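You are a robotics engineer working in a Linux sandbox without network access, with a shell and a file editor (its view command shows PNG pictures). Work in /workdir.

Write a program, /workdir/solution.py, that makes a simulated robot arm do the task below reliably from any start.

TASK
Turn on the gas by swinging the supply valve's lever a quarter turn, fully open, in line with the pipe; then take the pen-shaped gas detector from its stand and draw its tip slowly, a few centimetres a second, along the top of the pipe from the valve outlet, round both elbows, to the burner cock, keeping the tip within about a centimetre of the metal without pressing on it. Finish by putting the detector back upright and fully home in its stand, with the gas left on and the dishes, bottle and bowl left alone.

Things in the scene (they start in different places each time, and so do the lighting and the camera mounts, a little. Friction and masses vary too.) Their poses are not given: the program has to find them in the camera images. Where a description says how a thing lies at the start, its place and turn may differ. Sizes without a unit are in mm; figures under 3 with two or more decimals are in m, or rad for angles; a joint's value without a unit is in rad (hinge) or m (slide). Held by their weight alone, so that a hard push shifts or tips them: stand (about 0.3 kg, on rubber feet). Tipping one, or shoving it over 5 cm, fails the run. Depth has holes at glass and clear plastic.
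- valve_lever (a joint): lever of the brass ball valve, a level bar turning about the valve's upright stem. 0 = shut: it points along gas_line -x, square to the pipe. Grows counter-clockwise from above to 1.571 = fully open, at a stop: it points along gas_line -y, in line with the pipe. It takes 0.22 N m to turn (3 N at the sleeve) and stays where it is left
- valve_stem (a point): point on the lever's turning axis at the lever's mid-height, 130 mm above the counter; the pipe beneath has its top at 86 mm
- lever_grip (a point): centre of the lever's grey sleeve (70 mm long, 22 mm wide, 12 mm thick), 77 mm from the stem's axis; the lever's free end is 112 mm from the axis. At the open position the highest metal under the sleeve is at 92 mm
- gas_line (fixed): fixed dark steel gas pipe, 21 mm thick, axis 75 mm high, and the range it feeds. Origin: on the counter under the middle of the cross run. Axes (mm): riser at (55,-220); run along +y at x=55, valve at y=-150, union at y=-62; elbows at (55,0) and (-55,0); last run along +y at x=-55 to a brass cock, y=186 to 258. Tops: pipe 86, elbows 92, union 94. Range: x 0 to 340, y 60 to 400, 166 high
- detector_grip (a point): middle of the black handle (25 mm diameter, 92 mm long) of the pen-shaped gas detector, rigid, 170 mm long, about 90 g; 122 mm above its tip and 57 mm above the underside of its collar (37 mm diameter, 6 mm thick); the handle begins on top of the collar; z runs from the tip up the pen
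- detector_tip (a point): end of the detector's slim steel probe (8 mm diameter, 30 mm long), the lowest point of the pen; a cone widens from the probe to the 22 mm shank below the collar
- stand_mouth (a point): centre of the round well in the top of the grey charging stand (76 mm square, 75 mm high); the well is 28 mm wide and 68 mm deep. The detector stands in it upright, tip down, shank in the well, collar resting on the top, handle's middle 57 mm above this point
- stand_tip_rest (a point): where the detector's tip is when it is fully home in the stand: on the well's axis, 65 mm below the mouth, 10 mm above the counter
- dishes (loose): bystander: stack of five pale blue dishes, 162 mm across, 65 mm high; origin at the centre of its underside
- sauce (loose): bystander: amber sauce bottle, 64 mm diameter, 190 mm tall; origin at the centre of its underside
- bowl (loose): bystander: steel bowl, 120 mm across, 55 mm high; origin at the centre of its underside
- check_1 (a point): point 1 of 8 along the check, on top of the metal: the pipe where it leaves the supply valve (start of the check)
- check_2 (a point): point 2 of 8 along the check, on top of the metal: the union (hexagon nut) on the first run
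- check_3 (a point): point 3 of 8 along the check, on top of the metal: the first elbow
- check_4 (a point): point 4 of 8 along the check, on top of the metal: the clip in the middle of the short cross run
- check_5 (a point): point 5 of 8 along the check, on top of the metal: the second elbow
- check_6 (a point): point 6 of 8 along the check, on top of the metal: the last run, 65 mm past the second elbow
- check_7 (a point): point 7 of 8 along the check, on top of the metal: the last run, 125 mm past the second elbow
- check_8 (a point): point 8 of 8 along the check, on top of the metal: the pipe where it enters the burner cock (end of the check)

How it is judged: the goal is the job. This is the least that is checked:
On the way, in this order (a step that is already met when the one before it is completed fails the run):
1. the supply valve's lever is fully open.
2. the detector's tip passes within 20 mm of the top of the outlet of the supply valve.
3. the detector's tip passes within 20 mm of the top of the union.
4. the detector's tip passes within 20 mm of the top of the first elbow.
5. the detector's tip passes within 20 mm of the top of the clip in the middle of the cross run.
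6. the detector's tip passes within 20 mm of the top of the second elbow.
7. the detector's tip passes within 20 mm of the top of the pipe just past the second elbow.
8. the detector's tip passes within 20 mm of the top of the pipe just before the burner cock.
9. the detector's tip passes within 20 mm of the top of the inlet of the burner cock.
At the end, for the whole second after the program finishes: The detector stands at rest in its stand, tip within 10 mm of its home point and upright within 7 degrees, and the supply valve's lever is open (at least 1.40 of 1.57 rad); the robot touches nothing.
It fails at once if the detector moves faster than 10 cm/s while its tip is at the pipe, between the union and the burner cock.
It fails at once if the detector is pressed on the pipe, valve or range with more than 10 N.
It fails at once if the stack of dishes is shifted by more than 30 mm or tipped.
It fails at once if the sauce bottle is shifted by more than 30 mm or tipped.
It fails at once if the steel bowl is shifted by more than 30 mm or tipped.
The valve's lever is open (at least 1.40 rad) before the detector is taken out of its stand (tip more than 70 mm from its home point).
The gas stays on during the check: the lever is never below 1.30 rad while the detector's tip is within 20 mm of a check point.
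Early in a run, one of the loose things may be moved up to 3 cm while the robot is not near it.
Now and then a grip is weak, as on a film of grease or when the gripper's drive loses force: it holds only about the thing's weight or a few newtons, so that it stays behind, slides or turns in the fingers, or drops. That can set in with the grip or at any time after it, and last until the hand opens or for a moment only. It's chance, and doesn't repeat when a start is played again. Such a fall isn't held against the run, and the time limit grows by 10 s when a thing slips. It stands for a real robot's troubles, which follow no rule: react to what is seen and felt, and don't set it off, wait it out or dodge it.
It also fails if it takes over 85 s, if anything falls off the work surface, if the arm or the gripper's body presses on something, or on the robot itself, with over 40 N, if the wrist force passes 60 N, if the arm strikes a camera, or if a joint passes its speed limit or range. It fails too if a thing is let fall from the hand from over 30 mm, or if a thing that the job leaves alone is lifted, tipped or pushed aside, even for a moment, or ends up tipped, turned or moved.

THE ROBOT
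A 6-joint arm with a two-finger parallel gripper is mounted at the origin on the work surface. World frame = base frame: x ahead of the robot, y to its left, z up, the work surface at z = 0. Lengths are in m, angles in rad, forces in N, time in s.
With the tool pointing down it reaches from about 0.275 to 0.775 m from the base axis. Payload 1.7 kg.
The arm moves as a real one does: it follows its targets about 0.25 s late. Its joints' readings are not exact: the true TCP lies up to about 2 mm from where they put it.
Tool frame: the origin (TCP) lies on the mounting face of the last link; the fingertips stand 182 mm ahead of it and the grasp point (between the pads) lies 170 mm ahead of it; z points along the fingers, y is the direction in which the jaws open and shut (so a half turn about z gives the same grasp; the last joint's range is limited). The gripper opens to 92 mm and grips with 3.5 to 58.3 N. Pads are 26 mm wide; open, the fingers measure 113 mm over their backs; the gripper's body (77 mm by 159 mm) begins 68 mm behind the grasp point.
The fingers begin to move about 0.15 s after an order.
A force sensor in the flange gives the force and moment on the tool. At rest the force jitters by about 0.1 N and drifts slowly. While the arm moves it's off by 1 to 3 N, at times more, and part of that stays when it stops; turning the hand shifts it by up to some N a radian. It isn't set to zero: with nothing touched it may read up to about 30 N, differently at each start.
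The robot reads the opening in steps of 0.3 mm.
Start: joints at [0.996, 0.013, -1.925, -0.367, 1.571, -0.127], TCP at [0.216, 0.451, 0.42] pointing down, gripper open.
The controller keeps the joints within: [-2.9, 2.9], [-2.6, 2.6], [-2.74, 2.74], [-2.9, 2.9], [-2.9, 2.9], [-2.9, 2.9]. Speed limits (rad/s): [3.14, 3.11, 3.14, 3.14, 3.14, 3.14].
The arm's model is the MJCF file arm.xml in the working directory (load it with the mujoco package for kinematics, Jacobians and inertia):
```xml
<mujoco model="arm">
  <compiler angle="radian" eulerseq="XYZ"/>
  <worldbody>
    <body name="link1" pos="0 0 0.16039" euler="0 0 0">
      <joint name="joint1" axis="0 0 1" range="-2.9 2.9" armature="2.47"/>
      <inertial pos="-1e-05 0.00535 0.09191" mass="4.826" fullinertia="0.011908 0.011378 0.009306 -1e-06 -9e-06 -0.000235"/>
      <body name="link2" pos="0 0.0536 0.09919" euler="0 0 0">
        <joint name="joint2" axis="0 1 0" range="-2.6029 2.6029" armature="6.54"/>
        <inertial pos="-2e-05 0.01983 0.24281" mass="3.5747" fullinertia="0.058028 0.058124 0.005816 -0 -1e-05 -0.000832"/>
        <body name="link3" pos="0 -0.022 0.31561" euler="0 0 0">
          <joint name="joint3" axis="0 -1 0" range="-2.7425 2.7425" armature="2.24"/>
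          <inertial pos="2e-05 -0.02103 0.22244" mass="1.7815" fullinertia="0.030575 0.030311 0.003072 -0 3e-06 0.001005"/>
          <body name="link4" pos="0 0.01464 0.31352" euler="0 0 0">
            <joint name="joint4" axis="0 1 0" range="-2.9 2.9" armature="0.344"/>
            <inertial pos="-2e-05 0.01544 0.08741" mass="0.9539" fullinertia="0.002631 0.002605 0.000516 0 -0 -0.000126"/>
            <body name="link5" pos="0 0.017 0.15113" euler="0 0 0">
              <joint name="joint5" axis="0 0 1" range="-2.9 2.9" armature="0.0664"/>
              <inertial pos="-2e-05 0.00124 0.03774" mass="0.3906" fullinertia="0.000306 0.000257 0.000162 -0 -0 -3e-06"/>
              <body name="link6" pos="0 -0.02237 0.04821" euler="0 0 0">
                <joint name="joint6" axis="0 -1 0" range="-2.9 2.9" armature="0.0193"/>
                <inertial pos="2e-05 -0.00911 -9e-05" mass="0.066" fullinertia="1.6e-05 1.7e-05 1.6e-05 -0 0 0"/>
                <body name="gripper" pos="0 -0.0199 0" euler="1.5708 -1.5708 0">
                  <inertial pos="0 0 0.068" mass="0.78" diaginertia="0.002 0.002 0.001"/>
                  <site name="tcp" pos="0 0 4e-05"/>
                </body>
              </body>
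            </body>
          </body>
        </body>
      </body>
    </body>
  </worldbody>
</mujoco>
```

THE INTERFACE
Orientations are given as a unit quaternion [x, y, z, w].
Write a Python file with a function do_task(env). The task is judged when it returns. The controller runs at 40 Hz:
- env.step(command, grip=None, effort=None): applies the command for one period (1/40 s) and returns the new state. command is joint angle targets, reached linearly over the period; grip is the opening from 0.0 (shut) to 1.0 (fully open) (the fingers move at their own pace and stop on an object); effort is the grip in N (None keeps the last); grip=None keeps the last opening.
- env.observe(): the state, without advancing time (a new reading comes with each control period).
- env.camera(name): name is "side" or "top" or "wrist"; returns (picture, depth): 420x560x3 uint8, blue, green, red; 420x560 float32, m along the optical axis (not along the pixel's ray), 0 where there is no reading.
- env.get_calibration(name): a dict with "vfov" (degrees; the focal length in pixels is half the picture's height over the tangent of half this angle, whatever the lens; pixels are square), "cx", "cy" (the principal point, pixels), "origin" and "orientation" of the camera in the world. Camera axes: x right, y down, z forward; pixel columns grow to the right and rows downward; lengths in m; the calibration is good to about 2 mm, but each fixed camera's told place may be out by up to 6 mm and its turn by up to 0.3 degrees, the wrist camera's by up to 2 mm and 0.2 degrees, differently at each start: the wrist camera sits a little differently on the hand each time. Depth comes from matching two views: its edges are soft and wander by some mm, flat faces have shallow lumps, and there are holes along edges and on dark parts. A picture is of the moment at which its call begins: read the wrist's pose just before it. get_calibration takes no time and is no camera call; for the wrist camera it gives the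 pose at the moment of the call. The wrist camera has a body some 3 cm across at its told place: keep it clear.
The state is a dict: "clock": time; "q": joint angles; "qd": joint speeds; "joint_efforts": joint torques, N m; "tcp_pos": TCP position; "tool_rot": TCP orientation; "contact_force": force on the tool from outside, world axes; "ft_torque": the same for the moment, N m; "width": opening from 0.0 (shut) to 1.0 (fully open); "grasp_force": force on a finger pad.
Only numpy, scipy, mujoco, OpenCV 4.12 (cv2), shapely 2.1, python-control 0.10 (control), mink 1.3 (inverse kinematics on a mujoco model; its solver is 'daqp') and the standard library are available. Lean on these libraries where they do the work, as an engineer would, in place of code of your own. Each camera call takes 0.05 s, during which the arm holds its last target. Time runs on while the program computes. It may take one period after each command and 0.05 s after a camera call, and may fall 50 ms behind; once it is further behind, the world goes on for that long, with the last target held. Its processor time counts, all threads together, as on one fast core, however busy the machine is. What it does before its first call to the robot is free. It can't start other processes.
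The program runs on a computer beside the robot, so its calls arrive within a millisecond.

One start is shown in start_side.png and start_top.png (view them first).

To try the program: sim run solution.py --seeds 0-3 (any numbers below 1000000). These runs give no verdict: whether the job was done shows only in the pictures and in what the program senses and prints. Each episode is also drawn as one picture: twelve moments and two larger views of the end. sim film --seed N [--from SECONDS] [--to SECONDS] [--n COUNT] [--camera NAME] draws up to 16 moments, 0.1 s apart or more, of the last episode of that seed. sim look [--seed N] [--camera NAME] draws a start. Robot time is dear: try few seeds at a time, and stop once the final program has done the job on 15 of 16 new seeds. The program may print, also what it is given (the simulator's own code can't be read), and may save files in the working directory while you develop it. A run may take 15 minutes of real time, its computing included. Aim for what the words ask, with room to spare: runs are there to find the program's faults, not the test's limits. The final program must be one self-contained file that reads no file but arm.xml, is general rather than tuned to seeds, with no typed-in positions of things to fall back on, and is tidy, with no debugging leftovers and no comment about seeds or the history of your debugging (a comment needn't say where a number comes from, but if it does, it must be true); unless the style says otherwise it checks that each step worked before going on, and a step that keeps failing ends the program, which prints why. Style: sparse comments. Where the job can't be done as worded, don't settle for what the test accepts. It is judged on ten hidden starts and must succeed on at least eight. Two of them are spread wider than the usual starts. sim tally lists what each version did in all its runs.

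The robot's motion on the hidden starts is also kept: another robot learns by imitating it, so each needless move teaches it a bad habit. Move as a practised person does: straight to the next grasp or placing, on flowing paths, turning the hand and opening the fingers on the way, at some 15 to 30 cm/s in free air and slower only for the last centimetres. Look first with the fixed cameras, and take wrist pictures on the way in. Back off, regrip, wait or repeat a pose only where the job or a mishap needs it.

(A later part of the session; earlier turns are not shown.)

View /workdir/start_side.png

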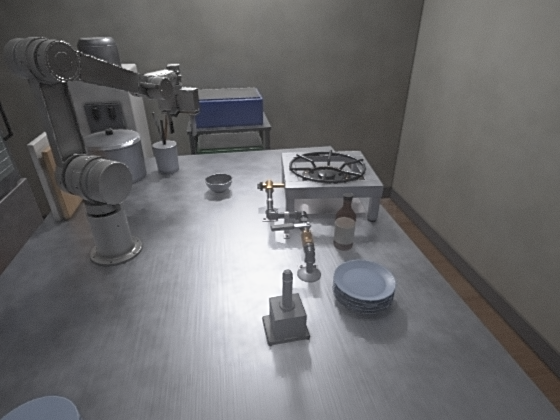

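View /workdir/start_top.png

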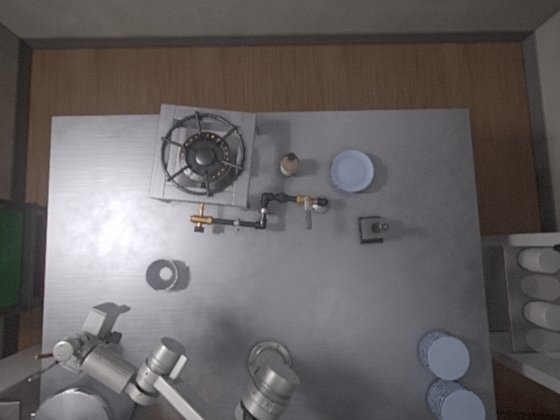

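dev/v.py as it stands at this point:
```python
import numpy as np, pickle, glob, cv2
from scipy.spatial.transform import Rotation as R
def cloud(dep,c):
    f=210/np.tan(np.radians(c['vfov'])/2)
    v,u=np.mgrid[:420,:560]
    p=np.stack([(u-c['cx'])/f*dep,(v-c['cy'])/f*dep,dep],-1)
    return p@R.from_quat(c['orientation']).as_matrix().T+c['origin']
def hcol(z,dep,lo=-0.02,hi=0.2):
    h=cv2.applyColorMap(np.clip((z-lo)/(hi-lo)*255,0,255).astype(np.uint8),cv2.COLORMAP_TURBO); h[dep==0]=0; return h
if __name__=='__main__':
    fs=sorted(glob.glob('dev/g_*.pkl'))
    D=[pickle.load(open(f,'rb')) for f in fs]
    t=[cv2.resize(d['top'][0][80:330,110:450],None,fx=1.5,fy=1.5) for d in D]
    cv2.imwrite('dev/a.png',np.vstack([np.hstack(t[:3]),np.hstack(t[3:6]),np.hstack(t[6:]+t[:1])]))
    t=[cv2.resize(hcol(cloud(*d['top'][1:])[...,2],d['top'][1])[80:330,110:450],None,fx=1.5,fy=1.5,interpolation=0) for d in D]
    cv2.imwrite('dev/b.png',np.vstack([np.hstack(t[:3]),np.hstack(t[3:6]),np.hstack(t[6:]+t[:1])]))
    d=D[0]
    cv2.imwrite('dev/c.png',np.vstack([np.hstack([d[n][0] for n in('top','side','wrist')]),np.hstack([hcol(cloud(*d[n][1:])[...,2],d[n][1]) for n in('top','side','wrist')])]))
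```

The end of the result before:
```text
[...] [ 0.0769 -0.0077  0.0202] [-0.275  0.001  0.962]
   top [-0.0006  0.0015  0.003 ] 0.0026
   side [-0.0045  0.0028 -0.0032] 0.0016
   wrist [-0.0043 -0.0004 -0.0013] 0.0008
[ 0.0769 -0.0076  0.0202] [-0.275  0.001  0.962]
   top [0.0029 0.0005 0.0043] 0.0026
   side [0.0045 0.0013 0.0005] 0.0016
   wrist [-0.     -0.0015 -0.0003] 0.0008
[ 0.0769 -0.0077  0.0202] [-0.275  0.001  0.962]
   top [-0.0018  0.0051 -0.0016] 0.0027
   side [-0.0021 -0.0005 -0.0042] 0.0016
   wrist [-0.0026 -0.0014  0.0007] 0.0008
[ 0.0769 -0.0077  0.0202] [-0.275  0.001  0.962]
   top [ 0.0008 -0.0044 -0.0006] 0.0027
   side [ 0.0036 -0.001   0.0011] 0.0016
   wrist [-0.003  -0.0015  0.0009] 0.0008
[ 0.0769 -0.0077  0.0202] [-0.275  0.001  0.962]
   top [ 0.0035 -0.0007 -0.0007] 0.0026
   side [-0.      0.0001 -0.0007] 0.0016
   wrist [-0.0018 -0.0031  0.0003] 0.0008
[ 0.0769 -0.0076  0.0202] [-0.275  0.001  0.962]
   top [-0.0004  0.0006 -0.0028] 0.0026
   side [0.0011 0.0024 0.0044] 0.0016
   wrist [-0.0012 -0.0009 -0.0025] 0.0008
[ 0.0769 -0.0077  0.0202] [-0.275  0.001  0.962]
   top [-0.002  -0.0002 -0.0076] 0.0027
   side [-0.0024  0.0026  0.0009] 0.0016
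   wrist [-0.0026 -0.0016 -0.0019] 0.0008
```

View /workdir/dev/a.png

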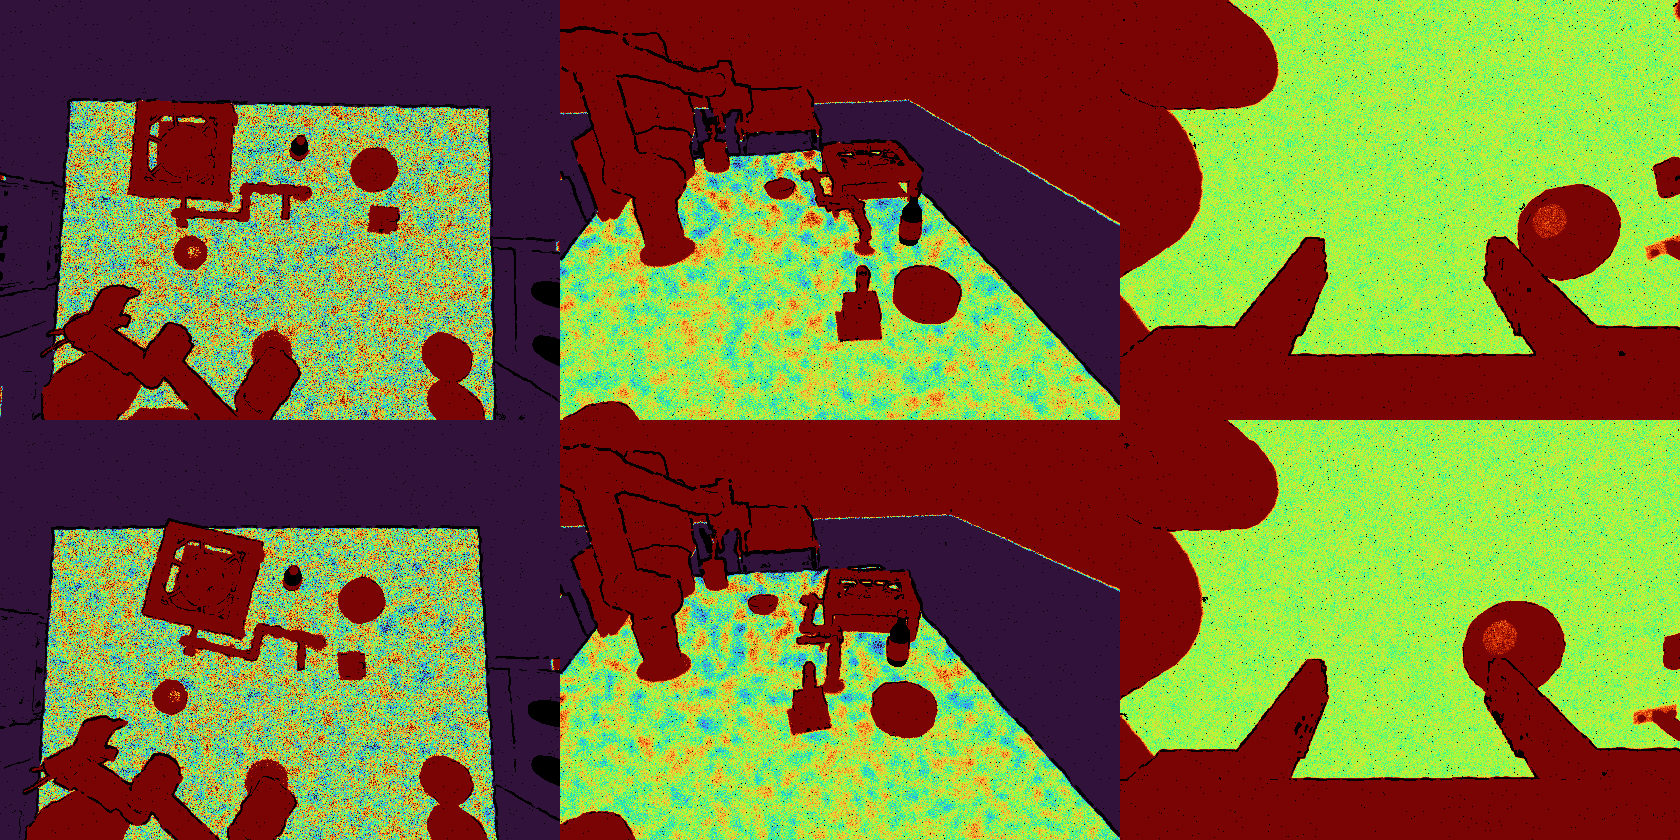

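```bash
cd /workdir; cat > dev/base.py <<'E'
import cv2, mink, mujoco, numpy as np
from scipy.optimize import least_squares
from scipy.spatial.transform import Rotation, Slerp
DT=1/40; REACH=.170
UP=np.array([0,0,1.])
PIPE=np.array([[.055,-.22],[.055,0],[-.055,0],[-.055,.258]])
def down(yaw): return Rotation.from_euler('xz',[np.pi,yaw])
def rot2(a): return np.array([[np.cos(a),-np.sin(a)],[np.sin(a),np.cos(a)]])
def cloud(dep,c,step=1):
    f=210/np.tan(np.radians(c['vfov'])/2)
    v,u=np.mgrid[:420:step,:560:step]; dep=dep[::step,::step]
    p=np.stack([(u-c['cx'])/f*dep,(v-c['cy'])/f*dep,dep],-1)[dep>0]
    return p@Rotation.from_quat(c['orientation']).as_matrix().T+c['origin']
def level(P):
    p=P[(abs(P[:,2])<.02)&(P[:,0]>.15)][::5]
    for _ in range(3):
        A=np.c_[p[:,:2],np.ones(len(p))];k=np.linalg.lstsq(A,p[:,2],rcond=None)[0];r=p[:,2]-A@k;p=p[abs(r)<2.5*r.std()]
    P=P.copy();P[:,2]-=P[:,:2]@k[:2]+k[2];return P
CELL=.005;X0=np.array([0,-.8]);SH=(220,320)
def raster(P):
    ij=np.floor((P[:,:2]-X0)/CELL).astype(int);ij=ij[((ij>=0)&(ij<SH)).all(1)]
    g=np.zeros(SH,np.float32);g[ij[:,0],ij[:,1]]=1;return g
def segd(p,a,b):
    t=np.clip((p-a)@(b-a)/((b-a)@(b-a)),0,1);return np.linalg.norm(p-a-t[:,None]*(b-a),axis=1)
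def piped(p): return np.min([segd(p,a,b) for a,b in zip(PIPE,PIPE[1:])],0)
def coarse(P):
    g=raster(P[(P[:,2]>.062)&(P[:,2]<.105)])
    n=60;xy=np.mgrid[-n:n+1,-n:n+1].reshape(2,-1).T*CELL
    d=piped(xy).reshape(2*n+1,-1);T=((d<.01)*1.-.6*((d>.02)&(d<.036))).astype(np.float32)
    g=cv2.copyMakeBorder(g,n,n,n,n,cv2.BORDER_CONSTANT,value=0)
    best=[]
    for a in range(-60,61,3):
        s=cv2.matchTemplate(g,cv2.warpAffine(T,cv2.getRotationMatrix2D((n,n),a,1),T.shape),cv2.TM_CCORR)
        ij=np.unravel_index(s.argmax(),s.shape);best.append((s.max()/T[T>0].sum(),*(X0+(np.array(ij)+.5)*CELL),np.radians(a)))
    return max(best)
def lever(P,L):
    p=(P[:,:2]-L[:2])@rot2(L[2])-[.055,-.15];r=np.hypot(*p.T)
    m=(P[:,2]>.12)&(P[:,2]<.15)&(r>.045)&(r<.11)&(p[:,0]<.03)
    return np.median(np.arctan2(-p[m,1],-p[m,0]))
def pen(P):
    from scipy import ndimage
    hi=P[(P[:,2]>.155)&(P[:,2]<.195)]
    lab,n=ndimage.label(ndimage.binary_dilation(raster(hi)))
    out=[]
    for c in ndimage.center_of_mass(lab>0,lab,range(1,n+1)):
        c=X0+(np.array(c)+.5)*CELL;r=np.hypot(*(P[:,:2]-c).T)
        ring=P[(r>.02)&(r<.036),2]
        if len(ring)>20: out.append((np.mean(abs(ring-.075)<.01),*c))
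    return sorted(out)[::-1]
class Arm:
    def __init__(s,env):
        s.env=env;s.model=mujoco.MjModel.from_xml_path('arm.xml');s.cfg=mink.Configuration(s.model)
        s.task=mink.FrameTask('tcp','site',1.,.3);s.lim=[mink.ConfigurationLimit(s.model)]
        s.s=env.observe();s.cfg.update(s.s['q']);s.R=Rotation.from_quat(s.s['tool_rot']);s.p=s.s['tcp_pos']+s.R.apply([0,0,REACH])
    def cmd(s,p,R,**k):
        s.task.set_target(mink.SE3.from_rotation_and_translation(mink.SO3.from_matrix(R.as_matrix()),p-R.apply([0,0,REACH])))
        for _ in range(2): s.cfg.integrate_inplace(mink.solve_ik(s.cfg,[s.task],1.,'daqp',1e-6,limits=s.lim),1.)
        s.p,s.R=p,R;s.s=s.env.step(s.cfg.q,**k)
    def move(s,p,R,T,shots=(),**k):
        p0,R0=s.p,s.R;w=(R*R0.inv()).as_rotvec();n=int(T/DT)
        for i in range(1,n+1):
            u=i/n;u=u**3*(10-15*u+6*u*u)
            s.cmd(p0+(p-p0)*u,Rotation.from_rotvec(w*u)*R0,**k)
            if i in [int(x*n) for x in shots]: s.env.camera('wrist')
E
cat > dev/rec.py <<'E'

class _Rec:
    def __init__(s,env): s.e=env;s.log=[];s.pics=[]
    def observe(s): return s.e.observe()
    def get_calibration(s,n): return s.e.get_calibration(n)
    def step(s,c,grip=None,effort=None):
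        r=s.e.step(c,grip=grip,effort=effort);s.log.append((np.array(c),grip,effort,r));return r
    def camera(s,n):
        c=s.e.get_calibration(n);st=s.e.observe();r=s.e.camera(n);s.pics.append((n,*r,c,st));return r
_inner=do_task
def do_task(env):
    import pickle,time,os
    r=_Rec(env)
    try: _inner(r)
    finally:
        f='dev/r_%d.pkl'%(time.time()*1e4%1e9)
        pickle.dump((r.log,r.pics),open(f,'wb'));print('REC',f)
E
cat > dev/t2.py <<'E'
import sys,glob,pickle,time; sys.path.insert(0,'dev')
from base import *
for f in sorted(glob.glob('dev/g_*.pkl')):
    d=pickle.load(open(f,'rb'));t=time.process_time();P=level(cloud(*d['top'][1:]));c=coarse(P)
    print(np.round(c,3),round(lever(P,np.array(c[1:])),2),np.round(pen(P)[:2],3).tolist(),time.process_time()-t)
E
python dev/t2.py
cat > dev/survey_body.py <<'E'
def do_task(env):
    a=Arm(env);c=env.get_calibration('top');P=level(cloud(env.camera('top')[1],c))
    L=np.array(coarse(P)[1:]);th=lever(P,L);pn=np.array(pen(P)[0][1:]);print(L,th,pn)
    g=L[:2]+rot2(L[2])@([.055,-.15]+rot2(th)@[-.077,0])
    a.move(np.r_[g,.22],down(L[2]+th),3.,shots=(.45,.55,.65,.8))
    a.move(a.p,a.R,.8);env.camera('wrist')
    a.move(np.r_[pn,.25],down(L[2]+1.2),2.,shots=(.5,.7))
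    a.move(a.p,a.R,.8);env.camera('wrist')
    a.move(a.p+[0,0,.004],a.R,.025);a.move(a.p,a.R,.8,grip=0.,effort=30);env.camera('wrist')
E
cat dev/base.py dev/survey_body.py dev/rec.py > dev/survey.py
```

```text
[ 0.869  0.568  0.102 -0.052] -0.03 [[0.948, 0.522, -0.415], [0.229, 0.777, -0.089]] 0.535596475
[ 0.908  0.518  0.032 -0.262] 0.19 [[0.832, 0.432, -0.312], [0.185, 0.752, -0.096]] 0.5382028989999998
[ 0.877  0.628  0.047 -0.209] 0.11 [[0.976, 0.434, -0.309], [0.198, 0.772, -0.116]] 0.5095984440000003
[0.9   0.578 0.157 0.105] 0.05 [[0.93, 0.58, -0.341], [0.248, 0.741, -0.163]] 0.5543644010000004
[ 0.904  0.538  0.022 -0.105] 0.19 [[0.96, 0.445, -0.389], [0.28, 0.726, -0.06]] 0.5326851349999999
[ 0.9    0.482  0.042 -0.157] 0.01 [[0.977, 0.516, -0.422], [0.293, 0.798, -0.135]] 0.5277571030000003
[ 0.891  0.638  0.022 -0.157] -0.03 [[0.937, 0.449, -0.457], [0.243, 0.771, -0.107]] 0.5446029380000006
[ 0.874  0.562 -0.032 -0.209] 0.12 [[0.932, 0.395, -0.35], [0.228, 0.762, -0.165]] 0.4949702260000004
```

```bash
cd /workdir; sim run dev/survey.py --seeds 0-2; cat > dev/show.py <<'E'
import sys; sys.path.insert(0,'dev')
from v import *
log,pics=pickle.load(open(sys.argv[1],'rb'))
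idx=[int(x) for x in sys.argv[2:]]
ims=[np.vstack([cv2.putText(pics[i][1].copy(),'%d %.1f'%(i,pics[i][4]['clock']),(5,20),0,.7,(0,255,0),2),hcol(cloud(pics[i][2],pics[i][3])[...,2],pics[i][2],-.02,.26)]) for i in idx]
while len(ims)%3: ims.append(ims[0]*0)
cv2.imwrite('dev/a.png',np.vstack([np.hstack(ims[i:i+3]) for i in range(0,len(ims),3)]))
E
python dev/show.py $(ls dev/r_*|head -1) 1 3 5 6 7 8
```

View /workdir/dev/a.png

```text
seed 0: ran (9.4 s, 0.17 s of it while the program computed)
  peaks (forces smoothed over 0.04 s; joint_speed as a share of its limit): {'wrist_N': 0.54, 'joint_speed': 0.36}
  printed:
    [ 0.5175      0.0325     -0.26179939] 0.1854439646990082 [ 0.4325     -0.31208333]
    REC dev/r_216445008.pkl
seed 1: ran (9.43 s, 0.21 s of it while the program computed)
  peaks (forces smoothed over 0.04 s; joint_speed as a share of its limit): {'wrist_N': 0.52, 'joint_speed': 0.45}
  printed:
    [0.5775     0.1575     0.10471976] 0.04990774996674414 [ 0.58    -0.34125]
    REC dev/r_216445447.pkl
seed 2: ran (9.41 s, 0.18 s of it while the program computed)
  peaks (forces smoothed over 0.04 s; joint_speed as a share of its limit): {'wrist_N': 0.55, 'joint_speed': 0.4}
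  printed:
    [ 0.6275      0.0475     -0.20943951] 0.11226275466774074 [ 0.43444444 -0.30875   ]
    REC dev/r_216457985.pkl
seed 0 drawn, picture: /workdir/pics/film_11_0.png
seed 1 drawn, picture: /workdir/pics/film_11_1.png
seed 2 drawn, picture: /workdir/pics/film_11_2.png
3 run
```

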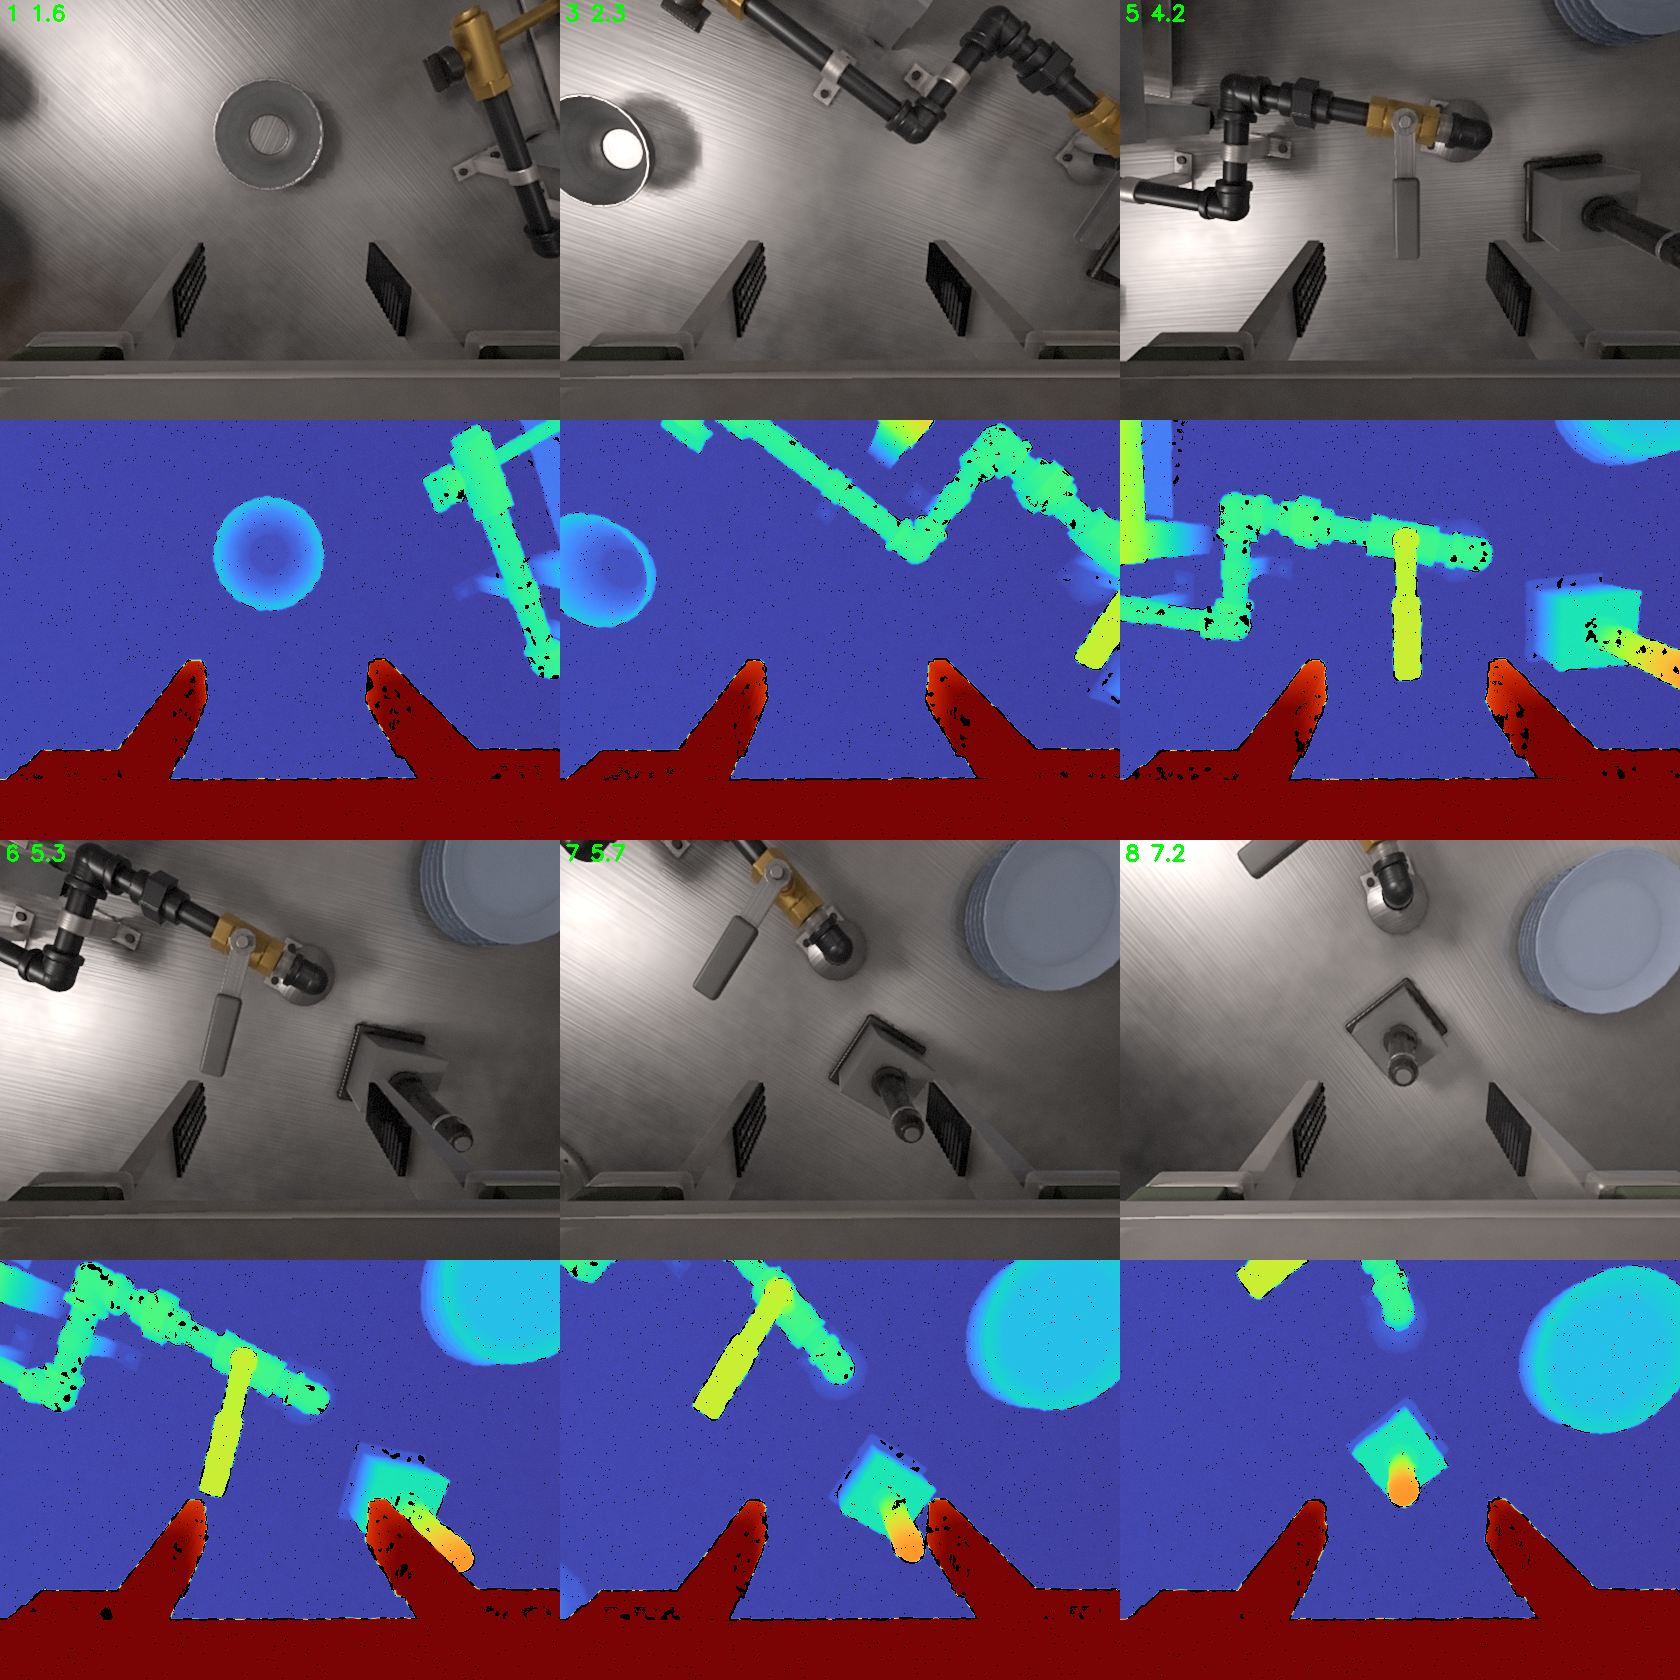

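```bash
cd /workdir; python -c "import matplotlib; print(matplotlib.__version__)"; cat > dev/t3.py <<'E'
import sys,glob,pickle,time; sys.path.insert(0,'dev')
from base import *
from v import hcol
np.set_printoptions(precision=4,suppress=True,linewidth=150)
ims=[]
for f in sorted(glob.glob('dev/r_*.pkl')):
    log,pics=pickle.load(open(f,'rb'))
    P=level(cloud(pics[0][2],pics[0][3]));L=np.array(coarse(P)[1:])
    def fit(P,L):
        for w in(.025,.018):
            p=P[(P[:,2]>.068)&(P[:,2]<.1)];l=(p[:,:2]-L[:2])@rot2(L[2]);p=p[(piped(l)<w)&(l[:,1]>-.21)&(l[:,1]<.18)]
            L=least_squares(lambda x:piped((p[:,:2]-x[:2])@rot2(x[2])),L,x_scale=[1,1,5]).x
        return L,len(p)
    print('top',*fit(P,L))
    W=[level(cloud(p[2],p[3])) for p in pics[1:8]]
    for w in W: print(*fit(w,L))
    L,_=fit(np.vstack(W),L);print('all',L)
    im=np.zeros((200,560));
    for w in (W[2],W[4],W[0]):
        w=w[w[:,2]<.19];l=(w[:,:2]-L[:2])@rot2(L[2]);ij=np.round((l+[.1,.28])*1000).astype(int);m=((ij>=0)&(ij<im.shape)).all(1);np.maximum.at(im,tuple(ij[m].T),w[m,2])
    ims.append(cv2.resize(hcol(im,im,.06,.15),None,fx=2.5,fy=2.5,interpolation=0))
    print((im[150:160,130:290:4].max(0)*1000).round()); print((im[45:165:4,275:285].max(1)*1000).round());print((im[40:50,280:540:4].max(0)*1000).round())
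cv2.imwrite('dev/a.png',np.vstack(ims))
t=np.array([l[3]['clock'] for l in log]);C=np.array([l[0] for l in log]);Q=np.array([l[3]['q'] for l in log]);F=np.array([l[3]['contact_force'] for l in log])
for i in range(0,len(t),8): print(round(t[i],3),C[i,0].round(4),Q[i,0].round(4),F[i]-F[0])
for i in range(len(t)-36,len(t)): print(round(t[i],3),log[i][3]['tcp_pos'],log[i][3]['width'],log[i][3]['grasp_force'])
E
python dev/t3.py
```

View /workdir/dev/a.png

```text
3.11.2
top [ 0.5196  0.0341 -0.2483] 778
[ 0.5001  0.0124 -0.2667] 3740
[ 0.5092  0.0346 -0.2553] 7371
[ 0.5093  0.0338 -0.2746] 14623
[ 0.5124  0.0297 -0.2669] 14883
[ 0.5147  0.0273 -0.2594] 12677
[ 0.5146  0.0262 -0.2582] 12170
[ 0.5078  0.021  -0.2249] 4137
all [ 0.5114  0.03   -0.2464]
[139. 139. 134.  98.  93.  92.  93.  92.  92.  87.  87.  87.  87.  87.  87.  87.  87.  91.  92.  92.  94.  95.  95.  95.  95.  92.  92.  92.  87.
  86.  87.  90.  93.  92.  92.  91.  91.  91.  92.  90.]
[91. 91. 90. 90. 90. 92. 93. 91. 86. 86. 87. 87. 89. 89. 89. 89. 88. 87. 87. 87. 87. 91. 93. 93. 91. 91. 91. 91. 91. 91.]
[91. 91. 90. 90. 91. 93. 93. 87. 87. 87. 87. 87. 86. 87. 87. 87. 87. 87. 87. 87. 87. 87. 88. 90. 89. 89. 88. 87. 87. 87. 87. 87. 87. 86. 87. 88. 87.
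 88. 87. 87. 87. 87. 87. 87. 87. 87. 88. 91. 91. 91. 92. 92. 91. 93. 92. 92. 92. 92. 92. 92. 92. 92. 93. 91. 91.]
top [0.5749 0.1581 0.0977] 735
[0.5705 0.1536 0.0754] 4766
[0.5725 0.1541 0.0737] 9443
[0.5751 0.1526 0.0682] 15013
[0.5795 0.1497 0.078 ] 14746
[0.5825 0.1472 0.0836] 13163
[0.5795 0.1446 0.1009] 11923
[0.4791 0.1098 0.5514] 0
all [0.5775 0.1496 0.0944]
[138. 138. 134.  97.  92.  92.  92.  91.  91.  87.  87.  86.  86.  87.  86.  88.  86.  91.  92.  91.  94.  95.  95.  95.  95.  92.  91.  91.  88.
  87.  87.  92.  93.  93.  90.  91.  91.  92.  92.  90.]
[91. 90. 90. 90. 90. 92. 92. 92. 87. 86. 86. 86. 88. 89. 88. 89. 88. 86. 86. 87. 87. 92. 93. 92. 90. 91. 90. 92. 91. 90.]
[91. 90. 91. 91. 91. 93. 93. 88. 86. 87. 86. 86. 86. 87. 87. 86. 87. 87. 86. 87. 88. 87. 88. 89. 88. 88. 87. 86. 86. 87. 87. 87. 86. 86. 86. 86. 87.
 86. 87. 86. 86. 86. 87. 87. 86. 86. 87. 91. 91. 91. 92. 92. 92. 92. 93. 92. 92. 92. 92. 92. 92. 92. 92. 92. 91.]
top [ 0.6267  0.0481 -0.2226] 720
[ 0.642   0.178  -0.1489] 1515
[ 0.6148  0.0477 -0.2318] 6085
[ 0.6149  0.0456 -0.2557] 11654
[ 0.6199  0.0441 -0.2409] 14903
[ 0.6227  0.0416 -0.2327] 12656
[ 0.6201  0.0398 -0.2301] 12110
[ 0.5625 -0.081   0.1218] 1830
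all [ 0.6185  0.0434 -0.2249]
[138. 139. 134. 133.  93.  91.  91.  92.  92.  87.  87.  87.  87.  87.  86.  87.  88.  90.  92.  92.  94.  95.  95.  95.  95.  93.  92.  92.  91.
  87.  87.  87.  92.  93.  91.  90.  92.  91.  91.  91.]
[91. 92. 90. 91. 90. 93. 93. 92. 87. 87. 87. 86. 88. 89. 90. 89. 88. 87. 87. 87. 88. 87. 93. 93. 91. 90. 90. 90. 91. 91.]
[91. 91. 92. 91. 90. 92. 94. 92. 87. 87. 87. 87. 86. 87. 87. 87. 87. 86. 87. 86. 86. 87. 89. 90. 89. 89. 89. 87. 87. 86. 87. 86. 86. 87. 86. 85. 84.
 82. 64. 25. 24. 47. 55.  1.  6. 83. 58. 51. 56. 89. 90. 91. 54.  4.  8.  1.  4.  4.  3.  1.  0.  0.  0.  0.  0.]
0.258 0.9962 0.9962 [0. 0. 0.]
0.458 0.9916 0.9962 [-0.0664  0.1039 -0.0108]
0.658 0.9683 0.9927 [-0.1893  1.0107  0.0574]
0.858 0.9149 0.9691 [ 0.3705  0.3774 -0.0052]
1.058 0.8241 0.9185 [-1.1025 -0.1295  0.4906]
1.258 0.6923 0.8336 [-1.4752 -0.9677 -0.5598]
1.458 0.5244 0.71 [ 0.1476  0.9137 -2.1625]
1.708 0.3372 0.5132 [ 0.5407 -1.1112 -1.4813]
1.908 0.1564 0.3601 [-2.3827 -1.0039  2.3717]
2.158 0.0031 0.1689 [-1.4091  0.0179  0.0952]
2.408 -0.1135 0.0031 [-2.5329  0.3499  0.1731]
2.608 -0.195 -0.0949 [-2.2437  0.0476 -0.1451]
2.858 -0.2467 -0.1928 [-2.5522 -0.7124 -0.5218]
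3.058 -0.2747 -0.2388 [-2.9076 -1.5476  0.3964]
3.258 -0.2854 -0.2676 [-2.5549 -1.5969 -0.6188]
3.458 -0.2868 -0.281 [-2.2968 -0.9157  0.1199]
3.658 -0.2868 -0.2851 [-2.4933 -1.0522  0.0392]
3.858 -0.2868 -0.2862 [-2.4478 -1.0914  0.5326]
4.058 -0.2868 -0.2866 [-2.2924 -0.8986  0.3036]
4.308 -0.2868 -0.2867 [-2.4196 -0.9633  0.345 ]
4.508 -0.2917 -0.287 [-2.5724 -0.5781  0.5371]
4.708 -0.3148 -0.2928 [-1.8051 -1.3304  0.8289]
4.908 -0.3622 -0.3142 [-1.848  -1.183  -0.7047]
5.108 -0.4319 -0.3573 [-1.0567 -2.0879 -1.576 ]
5.358 -0.5151 -0.4402 [-1.1936 -0.3484 -0.8215]
5.558 -0.5987 -0.5077 [-2.4553  0.7414  0.3974]
5.808 -0.6683 -0.6015 [-0.2    -0.5494 -1.4641]
6.008 -0.7141 -0.6587 [-0.6369 -0.647  -0.4516]
6.208 -0.7341 -0.7027 [-0.4355 -0.0679 -0.2794]
6.408 -0.7368 -0.7269 [-0.3679 -0.4293 -0.4381]
6.608 -0.7368 -0.7343 [-0.18   -0.3438 -0.7491]
6.808 -0.7368 -0.736 [ 0.4354 -0.1969 -0.116 ]
7.008 -0.7368 -0.7365 [ 0.2132  0.1008 -0.1985]
7.258 -0.7368 -0.7367 [-0.0535 -0.0741 -0.257 ]
7.458 -0.7368 -0.7368 [ 0.0151 -0.078  -0.2794]
7.658 -0.7368 -0.7368 [-0.0689 -0.1919 -0.2902]
7.858 -0.7368 -0.7368 [-0.4771 -0.3972 -0.306 ]
8.058 -0.7368 -0.7368 [-0.2916 -0.4079 -0.345 ]
7.133 [ 0.4345 -0.3087  0.4199] 1.000380683054166 0.0
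7.158 [ 0.4345 -0.3087  0.4199] 1.000380683054166 0.0
7.183 [ 0.4345 -0.3087  0.4199] 1.000380683054166 0.0
7.258 [ 0.4345 -0.3087  0.42  ] 1.000380683054166 0.0
7.283 [ 0.4345 -0.3087  0.42  ] 1.000380683054166 0.0
7.308 [ 0.4345 -0.3087  0.42  ] 1.000380683054166 0.0
7.333 [ 0.4344 -0.3087  0.4201] 1.000380683054166 0.0
7.358 [ 0.4344 -0.3087  0.4203] 1.000380683054166 0.0
7.383 [ 0.4344 -0.3087  0.4207] 1.000380683054166 0.0
7.408 [ 0.4344 -0.3087  0.4211] 1.000380683054166 0.0
7.433 [ 0.4345 -0.3087  0.4216] 0.9788340221883839 0.0
7.458 [ 0.4345 -0.3088  0.4221] 0.9357407004568197 0.0
7.483 [ 0.4345 -0.3088  0.4226] 0.8834130954970634 0.0
7.508 [ 0.4345 -0.3088  0.423 ] 0.8218512073091148 0.0
7.533 [ 0.4345 -0.3088  0.4233] 0.7541331303023711 0.0
7.558 [ 0.4345 -0.3088  0.4235] 0.6864150532956276 0.0
7.583 [ 0.4345 -0.3088  0.4236] 0.6156188818794867 0.0
7.608 [ 0.4345 -0.3088  0.4237] 0.5448227104633456 0.0
7.633 [ 0.4344 -0.3087  0.4237] 0.4709484446378073 0.0
7.658 [ 0.4344 -0.3087  0.4237] 0.4001522732216663 0.0
7.683 [ 0.4344 -0.3087  0.4237] 0.32627800739612794 0.0
7.708 [ 0.4344 -0.3087  0.4237] 0.25548183597998697 0.0
7.733 [ 0.4344 -0.3087  0.4237] 0.18160757015444856 0.0
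7.758 [ 0.4344 -0.3087  0.4237] 0.11388949314770502 0.0
7.783 [ 0.4344 -0.3087  0.4238] 0.06771807700674352 0.0
7.808 [ 0.4344 -0.3087  0.4238] 0.040015227322166634 0.0
7.833 [ 0.4344 -0.3087  0.4238] 0.024624755275179468 0.0
7.858 [ 0.4344 -0.3087  0.4238] 0.012312377637589734 0.0
7.883 [ 0.4344 -0.3088  0.4239] 0.0092342832281923 0.0
7.908 [ 0.4344 -0.3087  0.4239] 0.006156188818794867 0.0
7.933 [ 0.4344 -0.3088  0.4239] 0.006156188818794867 0.0
7.958 [ 0.4344 -0.3088  0.4239] 0.006156188818794867 0.0
7.983 [ 0.4344 -0.3087  0.4239] 0.006156188818794867 0.0
8.008 [ 0.4344 -0.3088  0.4239] 0.006156188818794867 0.0
8.033 [ 0.4344 -0.3088  0.4239] 0.006156188818794867 0.0
8.058 [ 0.4344 -0.3087  0.4239] 0.006156188818794867 0.0
```

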